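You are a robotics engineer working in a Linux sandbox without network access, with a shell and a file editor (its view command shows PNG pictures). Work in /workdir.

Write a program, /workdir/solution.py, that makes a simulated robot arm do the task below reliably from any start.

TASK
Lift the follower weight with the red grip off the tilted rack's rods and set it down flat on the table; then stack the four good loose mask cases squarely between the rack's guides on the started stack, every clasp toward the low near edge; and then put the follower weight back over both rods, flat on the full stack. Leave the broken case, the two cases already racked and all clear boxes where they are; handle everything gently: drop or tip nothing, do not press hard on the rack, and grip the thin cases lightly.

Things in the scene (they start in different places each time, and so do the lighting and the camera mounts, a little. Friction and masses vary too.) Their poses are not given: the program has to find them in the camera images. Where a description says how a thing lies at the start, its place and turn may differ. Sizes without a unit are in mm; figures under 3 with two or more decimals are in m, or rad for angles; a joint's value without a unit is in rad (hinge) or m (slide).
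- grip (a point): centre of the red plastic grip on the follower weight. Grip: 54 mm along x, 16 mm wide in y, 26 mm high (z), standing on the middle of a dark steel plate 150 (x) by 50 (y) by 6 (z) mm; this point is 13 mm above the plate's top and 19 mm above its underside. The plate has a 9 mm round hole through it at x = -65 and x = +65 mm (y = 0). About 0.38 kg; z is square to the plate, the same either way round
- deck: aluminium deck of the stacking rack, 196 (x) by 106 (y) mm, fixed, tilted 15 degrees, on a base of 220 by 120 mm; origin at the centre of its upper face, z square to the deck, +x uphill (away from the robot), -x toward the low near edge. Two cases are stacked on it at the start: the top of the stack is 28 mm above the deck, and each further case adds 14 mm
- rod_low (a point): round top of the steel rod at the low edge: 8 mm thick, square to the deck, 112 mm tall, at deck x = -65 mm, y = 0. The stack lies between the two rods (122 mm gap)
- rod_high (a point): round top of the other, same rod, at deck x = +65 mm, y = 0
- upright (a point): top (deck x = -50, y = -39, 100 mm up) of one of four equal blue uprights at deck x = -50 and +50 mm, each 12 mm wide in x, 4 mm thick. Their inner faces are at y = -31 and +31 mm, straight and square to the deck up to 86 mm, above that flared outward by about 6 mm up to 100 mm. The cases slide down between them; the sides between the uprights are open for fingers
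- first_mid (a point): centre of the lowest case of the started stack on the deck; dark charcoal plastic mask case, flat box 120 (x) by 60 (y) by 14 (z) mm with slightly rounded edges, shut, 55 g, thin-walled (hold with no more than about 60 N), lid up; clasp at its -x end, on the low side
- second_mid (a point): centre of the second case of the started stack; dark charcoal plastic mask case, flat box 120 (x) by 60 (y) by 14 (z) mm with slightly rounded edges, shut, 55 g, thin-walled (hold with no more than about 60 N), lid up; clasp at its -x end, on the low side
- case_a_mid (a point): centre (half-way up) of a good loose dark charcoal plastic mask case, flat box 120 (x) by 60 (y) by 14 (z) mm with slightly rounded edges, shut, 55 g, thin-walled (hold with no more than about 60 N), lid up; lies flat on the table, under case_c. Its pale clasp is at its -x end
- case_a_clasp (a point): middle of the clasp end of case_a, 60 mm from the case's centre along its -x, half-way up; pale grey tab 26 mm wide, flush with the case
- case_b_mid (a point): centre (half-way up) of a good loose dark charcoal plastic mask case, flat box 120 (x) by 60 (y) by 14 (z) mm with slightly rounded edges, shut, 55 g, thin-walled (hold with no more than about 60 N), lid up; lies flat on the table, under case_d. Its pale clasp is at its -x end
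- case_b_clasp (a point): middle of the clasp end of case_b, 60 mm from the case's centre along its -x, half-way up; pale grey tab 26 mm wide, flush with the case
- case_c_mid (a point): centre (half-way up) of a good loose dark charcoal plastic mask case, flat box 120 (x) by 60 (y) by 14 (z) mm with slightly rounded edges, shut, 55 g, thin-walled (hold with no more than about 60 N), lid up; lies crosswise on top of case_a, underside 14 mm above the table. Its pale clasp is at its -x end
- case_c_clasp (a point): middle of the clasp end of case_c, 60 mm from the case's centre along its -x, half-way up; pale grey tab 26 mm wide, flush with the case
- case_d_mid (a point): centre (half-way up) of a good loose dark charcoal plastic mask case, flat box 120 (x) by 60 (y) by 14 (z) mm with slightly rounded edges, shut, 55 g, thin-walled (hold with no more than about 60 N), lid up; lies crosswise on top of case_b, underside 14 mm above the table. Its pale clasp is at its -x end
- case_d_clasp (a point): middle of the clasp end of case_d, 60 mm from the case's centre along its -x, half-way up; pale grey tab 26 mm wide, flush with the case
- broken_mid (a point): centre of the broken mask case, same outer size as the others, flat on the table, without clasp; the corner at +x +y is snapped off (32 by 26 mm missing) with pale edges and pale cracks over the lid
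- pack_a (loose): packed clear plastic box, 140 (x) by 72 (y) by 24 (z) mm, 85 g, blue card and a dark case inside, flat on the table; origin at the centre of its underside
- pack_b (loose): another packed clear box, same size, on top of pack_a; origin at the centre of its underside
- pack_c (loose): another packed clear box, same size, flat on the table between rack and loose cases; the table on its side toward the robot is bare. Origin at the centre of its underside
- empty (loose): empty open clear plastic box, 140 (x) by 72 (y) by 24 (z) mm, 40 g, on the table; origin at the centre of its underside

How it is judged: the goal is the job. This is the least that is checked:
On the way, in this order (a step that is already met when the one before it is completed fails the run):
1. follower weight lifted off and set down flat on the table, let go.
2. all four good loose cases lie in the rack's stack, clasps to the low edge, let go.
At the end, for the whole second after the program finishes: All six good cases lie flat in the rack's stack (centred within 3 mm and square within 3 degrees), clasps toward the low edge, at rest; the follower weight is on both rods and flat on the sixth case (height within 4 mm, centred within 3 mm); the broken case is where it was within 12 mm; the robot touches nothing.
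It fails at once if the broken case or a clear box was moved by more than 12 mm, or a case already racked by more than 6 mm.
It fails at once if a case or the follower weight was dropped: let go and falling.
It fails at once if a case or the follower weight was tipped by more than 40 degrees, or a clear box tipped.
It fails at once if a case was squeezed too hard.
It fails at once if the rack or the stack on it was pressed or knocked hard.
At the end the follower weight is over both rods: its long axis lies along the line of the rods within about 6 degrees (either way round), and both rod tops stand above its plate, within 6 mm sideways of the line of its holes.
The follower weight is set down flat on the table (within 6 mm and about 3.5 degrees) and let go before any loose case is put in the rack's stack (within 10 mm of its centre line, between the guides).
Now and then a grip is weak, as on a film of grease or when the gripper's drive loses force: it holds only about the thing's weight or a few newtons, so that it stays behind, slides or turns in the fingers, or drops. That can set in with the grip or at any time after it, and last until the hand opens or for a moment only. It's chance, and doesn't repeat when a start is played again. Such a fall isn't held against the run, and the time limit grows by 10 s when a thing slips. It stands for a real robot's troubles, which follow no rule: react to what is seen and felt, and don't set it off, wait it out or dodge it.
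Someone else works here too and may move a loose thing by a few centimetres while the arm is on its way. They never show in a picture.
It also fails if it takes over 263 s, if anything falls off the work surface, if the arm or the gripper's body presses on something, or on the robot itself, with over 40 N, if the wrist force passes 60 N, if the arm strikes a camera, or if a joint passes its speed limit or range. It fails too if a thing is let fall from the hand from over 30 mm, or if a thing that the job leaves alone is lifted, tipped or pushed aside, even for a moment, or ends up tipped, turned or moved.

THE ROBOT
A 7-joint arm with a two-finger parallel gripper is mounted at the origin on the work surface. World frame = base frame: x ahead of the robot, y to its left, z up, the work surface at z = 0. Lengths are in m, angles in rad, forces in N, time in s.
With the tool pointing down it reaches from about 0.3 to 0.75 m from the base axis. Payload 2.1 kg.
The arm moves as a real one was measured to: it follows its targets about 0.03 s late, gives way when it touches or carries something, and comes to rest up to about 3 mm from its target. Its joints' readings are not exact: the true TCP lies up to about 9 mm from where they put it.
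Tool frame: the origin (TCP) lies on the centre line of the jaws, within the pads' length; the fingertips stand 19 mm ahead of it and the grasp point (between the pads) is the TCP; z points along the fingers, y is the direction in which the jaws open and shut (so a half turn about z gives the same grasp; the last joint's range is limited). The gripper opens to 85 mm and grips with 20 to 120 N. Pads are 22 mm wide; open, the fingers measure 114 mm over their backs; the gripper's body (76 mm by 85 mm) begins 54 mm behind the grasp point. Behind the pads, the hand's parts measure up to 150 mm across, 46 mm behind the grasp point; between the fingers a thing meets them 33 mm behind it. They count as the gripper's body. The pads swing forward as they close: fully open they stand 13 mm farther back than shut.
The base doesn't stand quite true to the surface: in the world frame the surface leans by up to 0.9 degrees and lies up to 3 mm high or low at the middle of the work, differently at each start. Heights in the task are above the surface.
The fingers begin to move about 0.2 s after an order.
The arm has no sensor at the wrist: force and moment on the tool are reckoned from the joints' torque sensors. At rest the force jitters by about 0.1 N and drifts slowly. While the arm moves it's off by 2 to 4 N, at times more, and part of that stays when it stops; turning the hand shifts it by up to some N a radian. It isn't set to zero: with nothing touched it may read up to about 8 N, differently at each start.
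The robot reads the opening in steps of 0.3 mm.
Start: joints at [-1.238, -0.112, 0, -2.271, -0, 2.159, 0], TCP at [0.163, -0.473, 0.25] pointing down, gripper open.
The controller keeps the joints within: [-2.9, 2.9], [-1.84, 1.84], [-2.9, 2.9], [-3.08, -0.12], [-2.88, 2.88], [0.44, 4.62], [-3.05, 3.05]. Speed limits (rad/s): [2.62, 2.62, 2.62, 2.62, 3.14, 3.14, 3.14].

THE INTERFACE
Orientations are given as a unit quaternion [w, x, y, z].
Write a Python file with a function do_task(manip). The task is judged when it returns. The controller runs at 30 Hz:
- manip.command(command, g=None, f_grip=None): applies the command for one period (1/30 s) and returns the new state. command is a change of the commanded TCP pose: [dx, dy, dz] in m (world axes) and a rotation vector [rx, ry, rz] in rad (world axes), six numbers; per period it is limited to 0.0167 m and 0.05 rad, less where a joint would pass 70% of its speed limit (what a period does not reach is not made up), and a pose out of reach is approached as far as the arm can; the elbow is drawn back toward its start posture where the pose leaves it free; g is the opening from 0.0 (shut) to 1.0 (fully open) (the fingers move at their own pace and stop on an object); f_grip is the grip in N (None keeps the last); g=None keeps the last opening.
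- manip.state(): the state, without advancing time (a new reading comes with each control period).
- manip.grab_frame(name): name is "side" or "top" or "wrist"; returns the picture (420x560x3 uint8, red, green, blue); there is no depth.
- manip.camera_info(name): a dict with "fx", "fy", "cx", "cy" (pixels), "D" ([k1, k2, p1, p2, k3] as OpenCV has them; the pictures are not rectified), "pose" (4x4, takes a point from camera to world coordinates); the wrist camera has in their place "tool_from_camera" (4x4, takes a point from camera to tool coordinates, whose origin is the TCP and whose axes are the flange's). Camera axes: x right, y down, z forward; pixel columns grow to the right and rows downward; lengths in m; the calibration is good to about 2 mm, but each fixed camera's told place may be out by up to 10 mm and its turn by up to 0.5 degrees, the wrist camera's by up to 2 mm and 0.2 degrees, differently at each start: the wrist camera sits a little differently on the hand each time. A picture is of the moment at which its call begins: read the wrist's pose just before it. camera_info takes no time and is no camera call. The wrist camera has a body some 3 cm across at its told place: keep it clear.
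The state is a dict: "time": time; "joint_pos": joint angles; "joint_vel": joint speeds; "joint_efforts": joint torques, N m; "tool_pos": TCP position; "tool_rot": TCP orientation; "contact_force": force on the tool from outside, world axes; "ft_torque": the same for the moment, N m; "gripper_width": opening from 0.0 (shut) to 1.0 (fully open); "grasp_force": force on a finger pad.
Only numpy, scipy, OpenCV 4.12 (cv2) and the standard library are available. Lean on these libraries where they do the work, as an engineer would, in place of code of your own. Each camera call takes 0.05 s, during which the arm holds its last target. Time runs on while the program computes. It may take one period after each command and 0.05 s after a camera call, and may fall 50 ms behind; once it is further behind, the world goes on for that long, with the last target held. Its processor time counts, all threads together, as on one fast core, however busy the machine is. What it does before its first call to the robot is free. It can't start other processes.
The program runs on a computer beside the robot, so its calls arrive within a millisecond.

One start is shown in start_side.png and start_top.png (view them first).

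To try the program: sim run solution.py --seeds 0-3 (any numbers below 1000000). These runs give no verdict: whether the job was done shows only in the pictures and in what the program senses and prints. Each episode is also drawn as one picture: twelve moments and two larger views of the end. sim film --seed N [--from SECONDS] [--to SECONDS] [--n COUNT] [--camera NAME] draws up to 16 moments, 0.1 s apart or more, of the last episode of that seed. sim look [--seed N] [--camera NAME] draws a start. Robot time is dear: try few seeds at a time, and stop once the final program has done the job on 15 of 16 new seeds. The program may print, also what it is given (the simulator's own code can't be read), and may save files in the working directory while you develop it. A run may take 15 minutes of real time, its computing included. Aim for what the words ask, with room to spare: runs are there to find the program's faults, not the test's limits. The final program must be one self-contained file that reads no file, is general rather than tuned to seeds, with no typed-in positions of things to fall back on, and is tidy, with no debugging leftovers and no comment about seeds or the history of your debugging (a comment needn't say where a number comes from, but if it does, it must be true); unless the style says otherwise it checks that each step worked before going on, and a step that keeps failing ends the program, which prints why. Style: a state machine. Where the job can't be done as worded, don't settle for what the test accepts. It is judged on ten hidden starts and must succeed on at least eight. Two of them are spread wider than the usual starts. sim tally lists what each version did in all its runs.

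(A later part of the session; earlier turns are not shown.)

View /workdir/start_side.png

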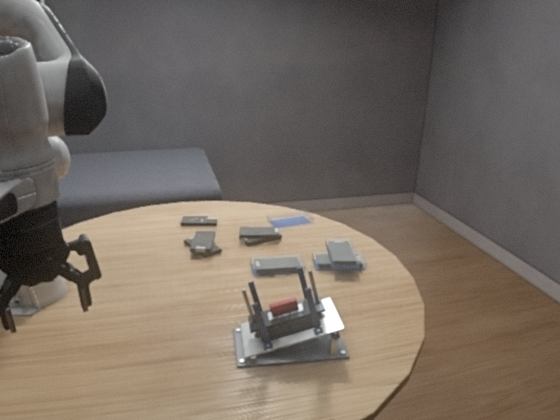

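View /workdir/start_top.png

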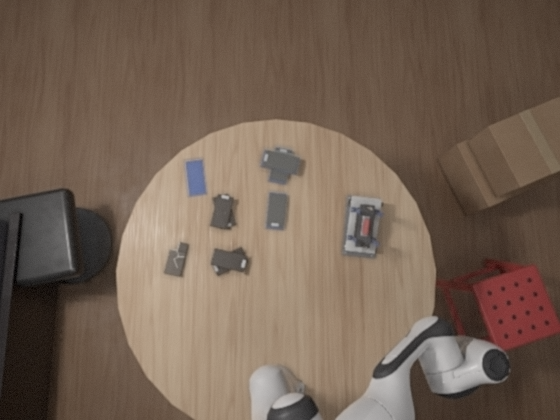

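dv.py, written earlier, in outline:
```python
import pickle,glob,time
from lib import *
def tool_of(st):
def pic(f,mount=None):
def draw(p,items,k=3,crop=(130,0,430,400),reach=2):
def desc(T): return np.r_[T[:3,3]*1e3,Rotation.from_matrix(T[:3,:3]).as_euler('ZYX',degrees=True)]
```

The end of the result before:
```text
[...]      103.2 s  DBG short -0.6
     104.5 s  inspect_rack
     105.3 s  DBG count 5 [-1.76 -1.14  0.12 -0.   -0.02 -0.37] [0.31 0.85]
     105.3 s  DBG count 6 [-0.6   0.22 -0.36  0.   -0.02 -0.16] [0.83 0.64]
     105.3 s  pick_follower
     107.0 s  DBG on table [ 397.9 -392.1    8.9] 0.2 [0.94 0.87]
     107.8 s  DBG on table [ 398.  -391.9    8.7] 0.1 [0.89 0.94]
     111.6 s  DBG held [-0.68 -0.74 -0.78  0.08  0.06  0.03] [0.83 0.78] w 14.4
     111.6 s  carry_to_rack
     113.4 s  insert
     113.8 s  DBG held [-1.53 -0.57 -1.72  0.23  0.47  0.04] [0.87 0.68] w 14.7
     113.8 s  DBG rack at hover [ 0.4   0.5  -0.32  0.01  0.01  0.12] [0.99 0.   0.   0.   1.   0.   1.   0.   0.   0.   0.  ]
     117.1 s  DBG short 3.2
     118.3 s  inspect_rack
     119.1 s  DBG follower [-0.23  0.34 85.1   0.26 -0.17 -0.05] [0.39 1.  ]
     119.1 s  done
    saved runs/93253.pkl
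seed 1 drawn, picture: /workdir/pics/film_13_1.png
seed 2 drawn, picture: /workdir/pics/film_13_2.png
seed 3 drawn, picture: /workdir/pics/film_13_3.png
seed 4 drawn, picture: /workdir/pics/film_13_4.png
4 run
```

```bash
cd /workdir; cat > t8.py <<'E'
from dv import *
import sys
fr,log,marks=pickle.load(open('runs/%s.pkl'%sys.argv[1],'rb')); R=marks[-1][2]; a,b=map(float,sys.argv[2:4]); n=int(sys.argv[4]) if len(sys.argv)>4 else 3
for l in log:
    s=l[0]
    if a<s['time']<b and round(s['time']*30)%n==0: print('%.2f'%s['time'],desc(inv(R)@tool_of(s)@DOWN),R[:3,:3].T@s['contact_force'],R[:3,:3].T@s['ft_torque'],'%.1f %.1f'%(s['grasp_force'],s['gripper_width']*85))
E
python3 t8.py 85447 73.2 77 2; python3 t8.py 93253 113.8 117.6;  sim film --seed 2 --from 74 --to 77 --n 6 --camera wrist
```

View /workdir/pics/film_13_1.png

```text
73.26 [  0.6    1.04 130.65   0.15   0.02  -0.06] [-2.08  0.13 -4.15] [ 0.25  0.32 -0.15] 34.0 58.9
73.33 [  0.54   0.88 129.69   0.14   0.02  -0.06] [-2.14 -1.37 -3.52] [ 0.26  0.33 -0.14] 34.0 58.9
73.39 [  0.6    0.9  128.76   0.14   0.02  -0.06] [-1.74 -0.5  -2.99] [ 0.19  0.36 -0.1 ] 33.9 58.9
73.46 [  0.63   0.98 127.78   0.15   0.02  -0.06] [-1.32 -1.24 -3.56] [ 0.28  0.34 -0.08] 34.0 58.9
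73.53 [  0.65   1.06 126.76   0.16   0.02  -0.06] [-2.33 -1.72 -3.09] [ 0.27  0.32 -0.15] 34.0 58.9
73.59 [  0.63   1.06 125.72   0.16   0.02  -0.06] [-2.42 -0.72 -2.91] [ 0.21  0.31 -0.15] 33.9 58.9
73.66 [  0.62   1.02 124.71   0.15   0.02  -0.06] [-2.32  0.99 -3.75] [ 0.21  0.32 -0.17] 34.0 58.9
73.72 [  0.65   0.99 123.73   0.15   0.02  -0.06] [-1.44  0.15 -4.11] [ 0.27  0.35 -0.11] 34.0 58.9
73.79 [  0.66   1.   122.77   0.14   0.02  -0.05] [-1.45 -0.24 -3.58] [ 0.23  0.35 -0.09] 34.0 58.9
73.86 [  0.68   1.03 121.95   0.14   0.02  -0.05] [-0.79 -0.34 -2.55] [ 0.14  0.38 -0.05] 34.0 58.9
73.92 [  0.74   1.09 121.75   0.14   0.01  -0.03] [-1.2   0.06 -2.22] [ 0.11  0.38 -0.08] 34.0 58.9
73.99 [  0.9    1.11 121.82   0.13  -0.01  -0.02] [-1.2   0.22 -1.84] [ 0.08  0.35 -0.08] 34.0 58.9
74.06 [  0.79   1.12 121.47   0.12   0.01   0.  ] [-1.12  0.88 -0.51] [-0.01  0.38 -0.07] 33.9 58.9
74.12 [  0.59   1.13 119.93   0.13   0.04  -0.  ] [-0.55 -0.63 -1.74] [ 0.15  0.33 -0.03] 34.0 58.9
74.19 [  0.61   1.08 117.15   0.14   0.02  -0.03] [-2.05  0.01 -3.27] [ 0.23  0.26 -0.17] 34.0 58.9
74.26 [  0.66   1.   113.91   0.15   0.02  -0.07] [-1.1  -1.15 -3.57] [ 0.27  0.29 -0.08] 34.0 58.9
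74.33 [  0.69   0.95 111.09   0.16   0.02  -0.09] [-1.6   1.79 -1.71] [-0.03  0.32 -0.14] 34.0 58.9
74.39 [  0.73   0.93 108.89   0.16   0.02  -0.11] [ 1.58 -0.97 -3.1 ] [0.22 0.42 0.13] 34.0 58.9
74.46 [  0.68   0.87 106.95   0.17   0.03  -0.12] [-0.92 -1.06 -1.59] [ 0.14  0.34 -0.07] 34.0 58.9
74.53 [  0.66   0.87 104.92   0.17   0.03  -0.12] [-1.76 -0.27 -3.38] [ 0.22  0.28 -0.14] 34.0 58.9
74.59 [  0.67   0.82 102.61   0.17   0.03  -0.14] [-2.05 -0.74 -3.97] [ 0.3   0.28 -0.16] 34.0 58.9
74.66 [  0.66   0.82 100.09   0.17   0.03  -0.15] [-1.44  0.19 -3.91] [ 0.24  0.28 -0.12] 34.0 58.9
74.72 [ 0.66  0.79 97.58  0.18  0.04 -0.16] [-1.89  0.76 -3.27] [ 0.17  0.28 -0.16] 34.0 58.9
74.79 [ 0.68  0.75 95.25  0.18  0.04 -0.17] [-1.37 -0.29 -3.71] [ 0.25  0.32 -0.09] 34.0 58.9
74.86 [ 0.66  0.74 92.98  0.18  0.04 -0.18] [-1.66  0.82 -3.87] [ 0.22  0.31 -0.12] 34.0 58.9
74.92 [ 0.67  0.74 90.74  0.19  0.04 -0.18] [-1.91 -0.91 -1.54] [ 0.12  0.31 -0.14] 34.0 58.9
74.99 [ 0.67  0.73 88.44  0.19  0.04 -0.19] [-1.45 -1.04 -3.18] [ 0.28  0.31 -0.1 ] 34.0 58.9
75.06 [ 0.68  0.72 86.1   0.18  0.04 -0.19] [ 1.33 -1.3  -3.39] [0.25 0.42 0.11] 34.0 58.9
75.12 [ 0.67  0.72 83.72  0.19  0.04 -0.19] [-1.7   0.61 -3.53] [ 0.2   0.31 -0.12] 34.0 58.9
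75.19 [ 0.66  0.69 81.37  0.18  0.04 -0.2 ] [-0.74 -0.05 -3.02] [ 0.2   0.33 -0.04] 34.0 58.9
75.26 [ 0.66  0.72 79.04  0.19  0.05 -0.2 ] [-1.73 -0.51 -2.37] [ 0.17  0.32 -0.12] 34.0 58.9
75.33 [ 0.66  0.74 76.71  0.19  0.05 -0.2 ] [-1.72 -0.62 -3.58] [ 0.25  0.31 -0.13] 34.0 58.9
75.39 [ 0.68  0.71 74.42  0.19  0.05 -0.2 ] [ 0.44 -1.01 -3.12] [0.23 0.39 0.03] 34.0 58.9
75.46 [ 1.33  1.   73.54  0.18 -0.05 -0.17] [-2.47 -0.82 -1.57] [ 0.41  0.52 -0.15] 34.2 58.9
75.53 [ 1.82  1.07 73.78  0.18 -0.1  -0.15] [-2.5  -1.98 -3.4 ] [ 0.5   0.34 -0.18] 34.1 58.9
75.59 [ 1.85  1.01 73.8   0.16 -0.1  -0.14] [-3.57 -1.51 -3.13] [ 0.46  0.35 -0.26] 34.1 58.9
75.66 [ 2.24  0.89 74.38  0.14 -0.17 -0.14] [-2.04 -1.29 -3.88] [ 0.25  0.37 -0.12] 34.0 58.9
75.72 [ 2.67  0.84 76.37  0.12 -0.2  -0.11] [-2.28 -1.11 -6.75] [ 0.46  0.4  -0.1 ] 33.9 58.9
75.79 [ 2.71  0.9  79.83  0.11 -0.17 -0.07] [-1.74 -1.21 -6.17] [ 0.43  0.56 -0.05] 33.9 58.9
75.86 [ 2.67  1.   83.92  0.16 -0.15 -0.04] [-1.22 -0.56 -5.84] [ 0.4   0.57 -0.03] 33.9 58.9
75.92 [ 2.65  1.04 87.6   0.19 -0.16 -0.02] [-0.04 -1.43 -6.02] [0.47 0.59 0.07] 33.9 58.9
75.99 [ 2.63  0.99 90.53  0.19 -0.17 -0.02] [-2.14 -2.78 -5.35] [ 0.46  0.46 -0.1 ] 33.9 58.9
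76.06 [ 2.65  0.95 93.04  0.19 -0.17 -0.02] [-2.47 -1.61 -6.71] [ 0.5   0.43 -0.13] 33.9 58.9
76.12 [ 2.68  0.94 95.67  0.19 -0.17 -0.02] [-1.47  0.63 -4.91] [ 0.3   0.49 -0.08] 33.9 58.9
76.19 [ 2.69  1.   98.63  0.19 -0.17 -0.02] [-2.24  0.42 -6.36] [ 0.4   0.48 -0.11] 33.9 58.9
76.26 [  2.68   1.04 101.84   0.19  -0.17  -0.01] [-1.93 -1.21 -5.71] [ 0.39  0.51 -0.09] 33.9 58.9
76.33 [  2.66   1.   105.03   0.19  -0.17  -0.01] [-2.4  -0.31 -6.53] [ 0.47  0.46 -0.14] 33.9 58.9
76.39 [  2.67   1.   108.1    0.19  -0.17  -0.01] [-0.71  0.35 -5.63] [ 0.38  0.54 -0.02] 33.9 58.9
76.46 [  2.66   1.01 111.02   0.19  -0.17  -0.  ] [-1.41 -1.46 -7.01] [ 0.52  0.48 -0.05] 33.9 58.9
76.53 [  2.7    1.03 113.93   0.19  -0.17  -0.  ] [-1.67 -0.32 -8.09] [ 0.57  0.47 -0.07] 33.9 58.9
76.59 [  2.68   1.03 116.86   0.19  -0.17   0.  ] [-2.12 -1.85 -5.36] [ 0.42  0.47 -0.1 ] 33.9 58.9
76.66 [  2.69   1.03 119.92   0.19  -0.17   0.  ] [-0.74 -0.42 -5.4 ] [ 0.4   0.53 -0.02] 33.9 58.9
76.72 [  2.7    1.06 122.96   0.19  -0.17   0.01] [-3.01  0.81 -5.92] [ 0.37  0.44 -0.19] 33.9 58.9
76.79 [  2.84   1.06 126.05   0.19  -0.19   0.01] [-1.66 -0.19 -6.43] [ 0.45  0.34 -0.11] 33.9 58.9
76.86 [  3.18   1.05 129.18   0.19  -0.24   0.01] [-2.27  0.52 -5.49] [ 0.35  0.29 -0.16] 33.9 58.9
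76.92 [  3.21   1.07 132.19   0.19  -0.23   0.01] [-1.45  0.01 -6.07] [ 0.43  0.33 -0.1 ] 33.9 58.9
76.99 [  3.1    1.07 135.12   0.19  -0.22   0.02] [-1.61 -0.99 -7.29] [ 0.52  0.33 -0.11] 33.9 58.9
113.81 [  0.    -1.   153.72  -0.18   0.07  -0.27] [-5.47 -1.94 -3.71] [-0.24  1.34 -0.09] 57.4 14.7
114.01 [ -0.25   0.15 153.55  -0.03   0.09  -0.27] [-3.61 -1.97 -4.64] [-0.27  0.99  0.04] 57.4 14.7
114.11 [ -0.23   0.05 153.55  -0.05   0.09  -0.29] [-4.   -4.06 -4.46] [-0.57  1.08  0.09] 57.4 14.7
114.21 [  0.18  -0.46 153.59  -0.08   0.    -0.33] [-3.37 -2.03 -4.3 ] [-0.27  0.98  0.  ] 57.4 14.7
114.31 [  0.8    0.22 153.82  -0.02  -0.15  -0.31] [-5.54 -3.46 -3.93] [-0.48  1.33  0.  ] 57.4 14.7
114.41 [  1.06   0.74 153.93   0.04  -0.22  -0.32] [-5.83 -2.8  -3.91] [-0.39  1.39 -0.03] 57.4 14.7
114.51 [  1.12   0.47 153.89   0.03  -0.23  -0.36] [-4.56 -2.17 -3.96] [-0.32  1.2  -0.04] 57.4 14.7
114.61 [  1.68   0.47 154.01   0.04  -0.37  -0.36] [-3.39 -3.15 -3.76] [-0.44  1.02  0.04] 57.5 14.7
114.71 [  1.46   1.11 153.3    0.04  -0.44  -0.31] [-3.79 -2.91 -3.88] [-0.38  1.05  0.04] 57.5 14.7
114.81 [  1.13   1.51 151.3    0.05  -0.42  -0.25] [-2.65 -2.45 -5.48] [-0.29  0.83  0.07] 57.5 14.7
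114.91 [  1.29   1.11 149.3    0.06  -0.47  -0.22] [-2.94 -2.26 -4.51] [-0.3   0.95  0.03] 57.5 14.7
115.01 [  1.28   0.85 147.84   0.07  -0.48  -0.23] [-4.28 -2.11 -3.47] [-0.28  1.15 -0.03] 58.1 14.7
115.11 [  1.26   1.34 146.57   0.1   -0.46  -0.21] [-3.29 -3.19 -3.49] [-0.46  1.04  0.07] 58.1 14.7
115.21 [  1.58   1.64 145.12   0.1   -0.45  -0.2 ] [-4.46 -2.9  -3.66] [-0.43  1.19  0.02] 58.1 14.7
115.31 [  1.77   1.16 143.47   0.06  -0.45  -0.22] [-2.87 -0.71 -3.11] [-0.12  1.   -0.03] 58.1 14.7
115.41 [  1.7    0.97 141.93   0.06  -0.45  -0.23] [-4.46 -1.74 -3.25] [-0.28  1.22 -0.04] 58.1 14.7
115.51 [  1.6    1.41 140.53   0.1   -0.46  -0.22] [-2.9  -2.56 -3.01] [-0.4   0.99  0.06] 58.1 14.7
115.61 [  1.57   1.34 139.07   0.09  -0.45  -0.22] [-2.58 -2.46 -1.62] [-0.41  1.01  0.07] 58.1 14.7
115.71 [  1.64   1.23 137.54   0.07  -0.46  -0.23] [-2.41 -3.36 -3.12] [-0.48  0.9   0.09] 58.1 14.7
115.81 [  1.63   1.38 136.02   0.08  -0.46  -0.22] [-3.89 -0.76 -1.88] [-0.14  1.22 -0.06] 58.1 14.7
115.91 [  1.62   1.44 134.57   0.08  -0.46  -0.22] [-3.96 -2.49 -3.91] [-0.36  1.12  0.01] 58.1 14.7
116.01 [  1.7    1.35 134.04   0.07  -0.47  -0.22] [-4.11 -1.34 -3.77] [-0.17  1.13 -0.04] 58.1 14.7
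116.11 [  1.85   1.32 134.08   0.07  -0.48  -0.22] [-3.68 -1.31 -3.66] [-0.15  1.03 -0.03] 58.1 14.7
116.21 [  1.57   1.36 132.29   0.08  -0.44  -0.22] [-4.18 -2.21 -1.23] [-0.37  1.2  -0.02] 58.1 14.7
116.31 [  1.33   1.46 127.78   0.08  -0.42  -0.2 ] [-3.21 -3.14 -1.81] [-0.55  1.06  0.06] 58.1 14.7
116.41 [  1.4    1.43 123.24   0.07  -0.43  -0.17] [-5.17 -1.36 -3.64] [-0.23  1.34 -0.09] 58.1 14.7
116.51 [  1.55   1.43 120.21   0.07  -0.44  -0.16] [-2.73 -2.25 -3.05] [-0.37  0.98  0.05] 58.1 14.7
116.61 [  1.75   1.53 119.48   0.08  -0.47  -0.17] [-2.33 -2.16 -3.93] [-0.3   0.87  0.06] 58.0 14.7
116.71 [  2.27   1.39 119.77   0.07  -0.52  -0.19] [-3.74 -3.17 -3.78] [-0.44  1.08  0.04] 58.1 14.7
116.81 [  2.21   1.41 119.67   0.08  -0.51  -0.2 ] [-4.25 -2.67 -4.17] [-0.36  1.1   0.01] 58.1 14.7
116.91 [  1.75   1.5  118.67   0.08  -0.44  -0.21] [-2.99 -3.17 -2.87] [-0.49  1.02  0.06] 58.1 14.7
117.01 [  1.94   1.45 117.63   0.07  -0.51  -0.2 ] [-3.77 -1.58  0.12] [-0.19  1.18  0.  ] 58.1 14.7
117.11 [  2.09   1.46 117.63   0.07  -0.53  -0.19] [-4.56 -1.85  2.57] [-0.25  1.42 -0.02] 58.5 14.7
117.21 [  2.04   1.47 117.58   0.07  -0.52  -0.19] [-4.86 -1.83  3.41] [-0.22  1.48 -0.03] 58.6 14.7
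117.31 [  2.08   1.45 117.6    0.07  -0.52  -0.2 ] [-4.75 -1.82  3.55] [-0.25  1.48 -0.01] 58.6 14.7
117.41 [  2.65   1.51 117.32   0.07  -0.62  -0.18] [-2.89 -1.97  0.44] [-0.3   0.83 -0.01] 0.0 23.1
117.51 [  3.61   1.56 117.     0.07  -0.72  -0.17] [-2.3  -2.04  0.37] [-0.31  0.76  0.  ] 0.0 37.8
picture: /workdir/pics/part_0_2.png
```

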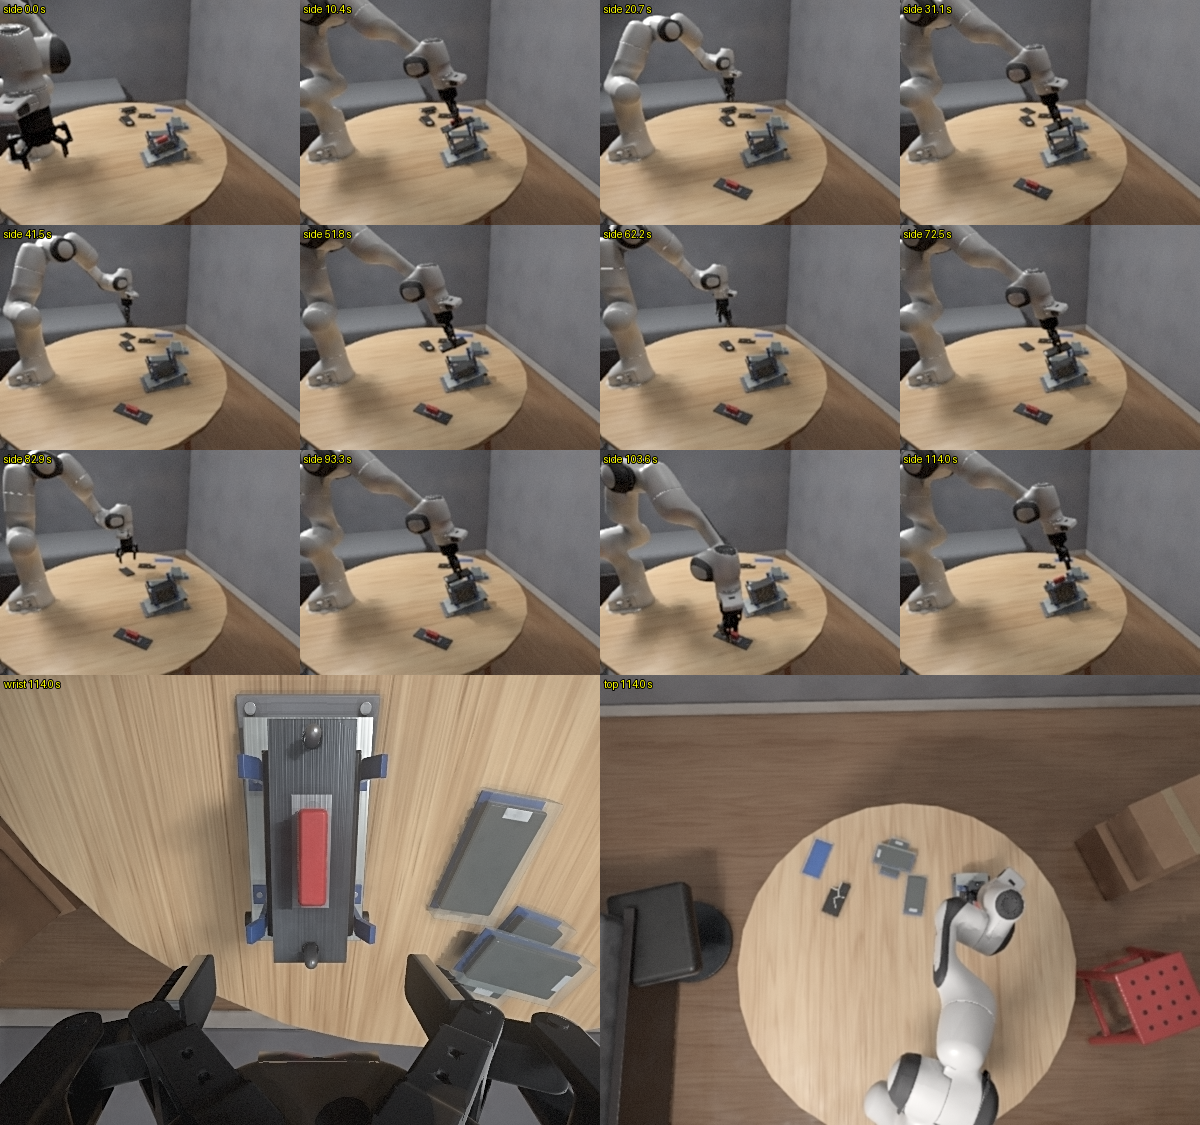

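```bash
cd /workdir; cat > t9.py <<'E'
from dv import *
U=np.repeat([MM,DEG],3)
held=[]
for fn in sorted(glob.glob('runs/*.pkl')):
  fr,log,marks=pickle.load(open(fn,'rb'))
  def mark(t): return [m for m in marks if m[0]<=t][-1]
  print(fn)
  for f in fr:
    if f[0]=='insert':
        p=pic(f); m=mark(f[2]['time']); M=CASE if f[2]['gripper_width']>.4 else FOLLOWER
        h=fit_model([p],M,p.tool@m[3],(3,1,2,.5,2,.7)).pose
        if M is CASE: held.append((p,h))
        out=[]
        for keep in ([0],[1],[4,6],range(11)):
            R=[q if i in keep else q._replace(edge=None) for i,q in enumerate(rack_with_stack(m[4]))]+placed(M,inv(m[2])@h)
            out+=list((to_twist(inv(m[2])@fit_model([p],R,m[2],(2,2,.01,.01,.01,.01),(4,2,2)).pose)/U)[:2])
        print(np.array(out),len(M[0:1]) and M is CASE)
res={k:[] for k in range(4)}
for p,h in held:
    m=match_edges(p,CASE,h,4); r=m[2]-(p.project(apply(h,m[0]))*m[1]).sum(1); r*=np.linalg.norm(apply(h,m[0])-p.camera[:3,3],axis=1)/306*1e3
    c=m[4]==1; P=m[0]*1e3
    print(np.array([np.median(r[c&s]) for s in (P[:,0]<-59.9,P[:,0]>-49.1,P[:,1]>12.9,P[:,1]<-12.9)]),np.array([np.median(r[~c&s]) for s in ((P[:,0]<-59)&(abs(P[:,1])>14),P[:,1]>29,P[:,1]<-29)]))
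E
python3 t9.py
```

```text
runs/66439.pkl
[ 0.01  1.25 -0.2   0.72  0.41  0.79 -0.02  1.08] True
[ 0.08  1.19 -0.39  0.65  0.32  0.73  0.04  1.07] True
[-0.15  1.53 -0.42  0.95  0.3   0.97 -0.17  1.44] True
[ 0.11  1.09 -0.18  0.54  0.44  0.68  0.09  1.  ] True
runs/72433.pkl
[ 0.59  1.32 -0.13  0.88  0.62  1.1   0.51  1.2 ] True
[ 0.57  1.   -0.09  0.42  0.72  0.87  0.49  0.91] True
[ 0.48  1.03 -0.13  0.86  0.55  0.97  0.32  1.06] True
[ 0.64  0.93 -0.13  0.2   0.75  0.79  0.57  0.87] True
[ 0.5   0.25  0.   -0.    0.74  0.11  0.5   0.19] False
runs/78873.pkl
[0.66 1.16 0.15 0.65 0.16 0.69 0.62 1.06] True
[0.59 1.24 0.09 0.75 0.18 0.77 0.54 1.15] True
[0.65 0.88 0.17 0.54 0.36 0.53 0.57 0.77] True
[0.61 0.96 0.17 0.54 0.27 0.59 0.56 0.87] True
[ 0.48  0.18  0.   -0.    0.3   0.12  0.46  0.16] False
runs/85447.pkl
[ 0.36  1.   -0.67 -0.56  0.36  0.6   0.31  0.88] True
[ 0.21  1.12 -0.03  0.75  0.5   0.71  0.13  0.93] True
[ 0.46  1.06 -0.91 -0.58  0.22  0.59  0.4   0.96] True
[ 0.17  0.76 -0.91 -0.83  0.47  0.44  0.15  0.66] True
[ 0.2   0.76 -0.84 -0.8   0.37  0.43  0.18  0.66] True
runs/93253.pkl
[ 0.05  1.11 -0.32  0.66  0.35  0.61  0.02  1.  ] True
[0.12 0.97 0.03 0.52 0.19 0.52 0.1  0.84] True
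[ 0.14  0.93 -0.12  0.61  0.21  0.48  0.12  0.85] True
[0.19 1.09 0.09 0.65 0.28 0.62 0.2  0.96] True
[ 0.4   0.56  0.   -0.    0.39  0.37  0.4   0.53] False
[-0.2  -0.2   0.39  0.24] [ 0.06  0.01 -0.03]
[-0.36 -0.41  0.14  0.34] [0.02 0.02 0.02]
[-0.16 -0.52  0.16  0.32] [-0.1   0.   -0.02]
[-0.34 -0.26  0.39  0.16] [-0.01  0.01  0.01]
[-0.41 -0.34  0.4   0.18] [0.06 0.01 0.01]
[-0.48 -0.15  0.46  0.08] [ 0.02  0.01 -0.  ]
[-0.3  -0.17  0.5   0.16] [ 0.09  0.01 -0.  ]
[-0.63 -0.14  0.13  0.4 ] [-0.14 -0.01  0.01]
[-0.54 -0.17  0.28  0.08] [ 0.44 -0.    0.03]
[-0.44 -0.17  0.31  0.09] [ 0.02 -0.02  0.01]
[-0.33 -0.14  0.28  0.25] [ 0.05  0.01 -0.02]
[-0.14 -0.62  0.21  0.07] [ 0.32  0.01 -0.  ]
[-0.58 -0.17  0.19  0.38] [-0.15  0.   -0.01]
[-0.09 -0.62  0.23  0.25] [ 0.44 -0.01 -0.01]
[-0.24 -0.27  0.31  0.22] [-0.04 -0.02  0.02]
[-0.32 -0.09  0.23  0.4 ] [0.05 0.   0.  ]
[-0.3  -0.08  0.25  0.34] [ 0.08  0.01 -0.02]
[-0.14 -0.64  0.13  0.21] [ 0.01 -0.01 -0.01]
[-0.31 -0.31  0.21  0.27] [ 0.02 -0.    0.01]
[-0.3  -0.24  0.16  0.42] [-0.02 -0.01 -0.01]
[-0.15 -0.65  0.07  0.26] [ 0.01  0.   -0.02]
```

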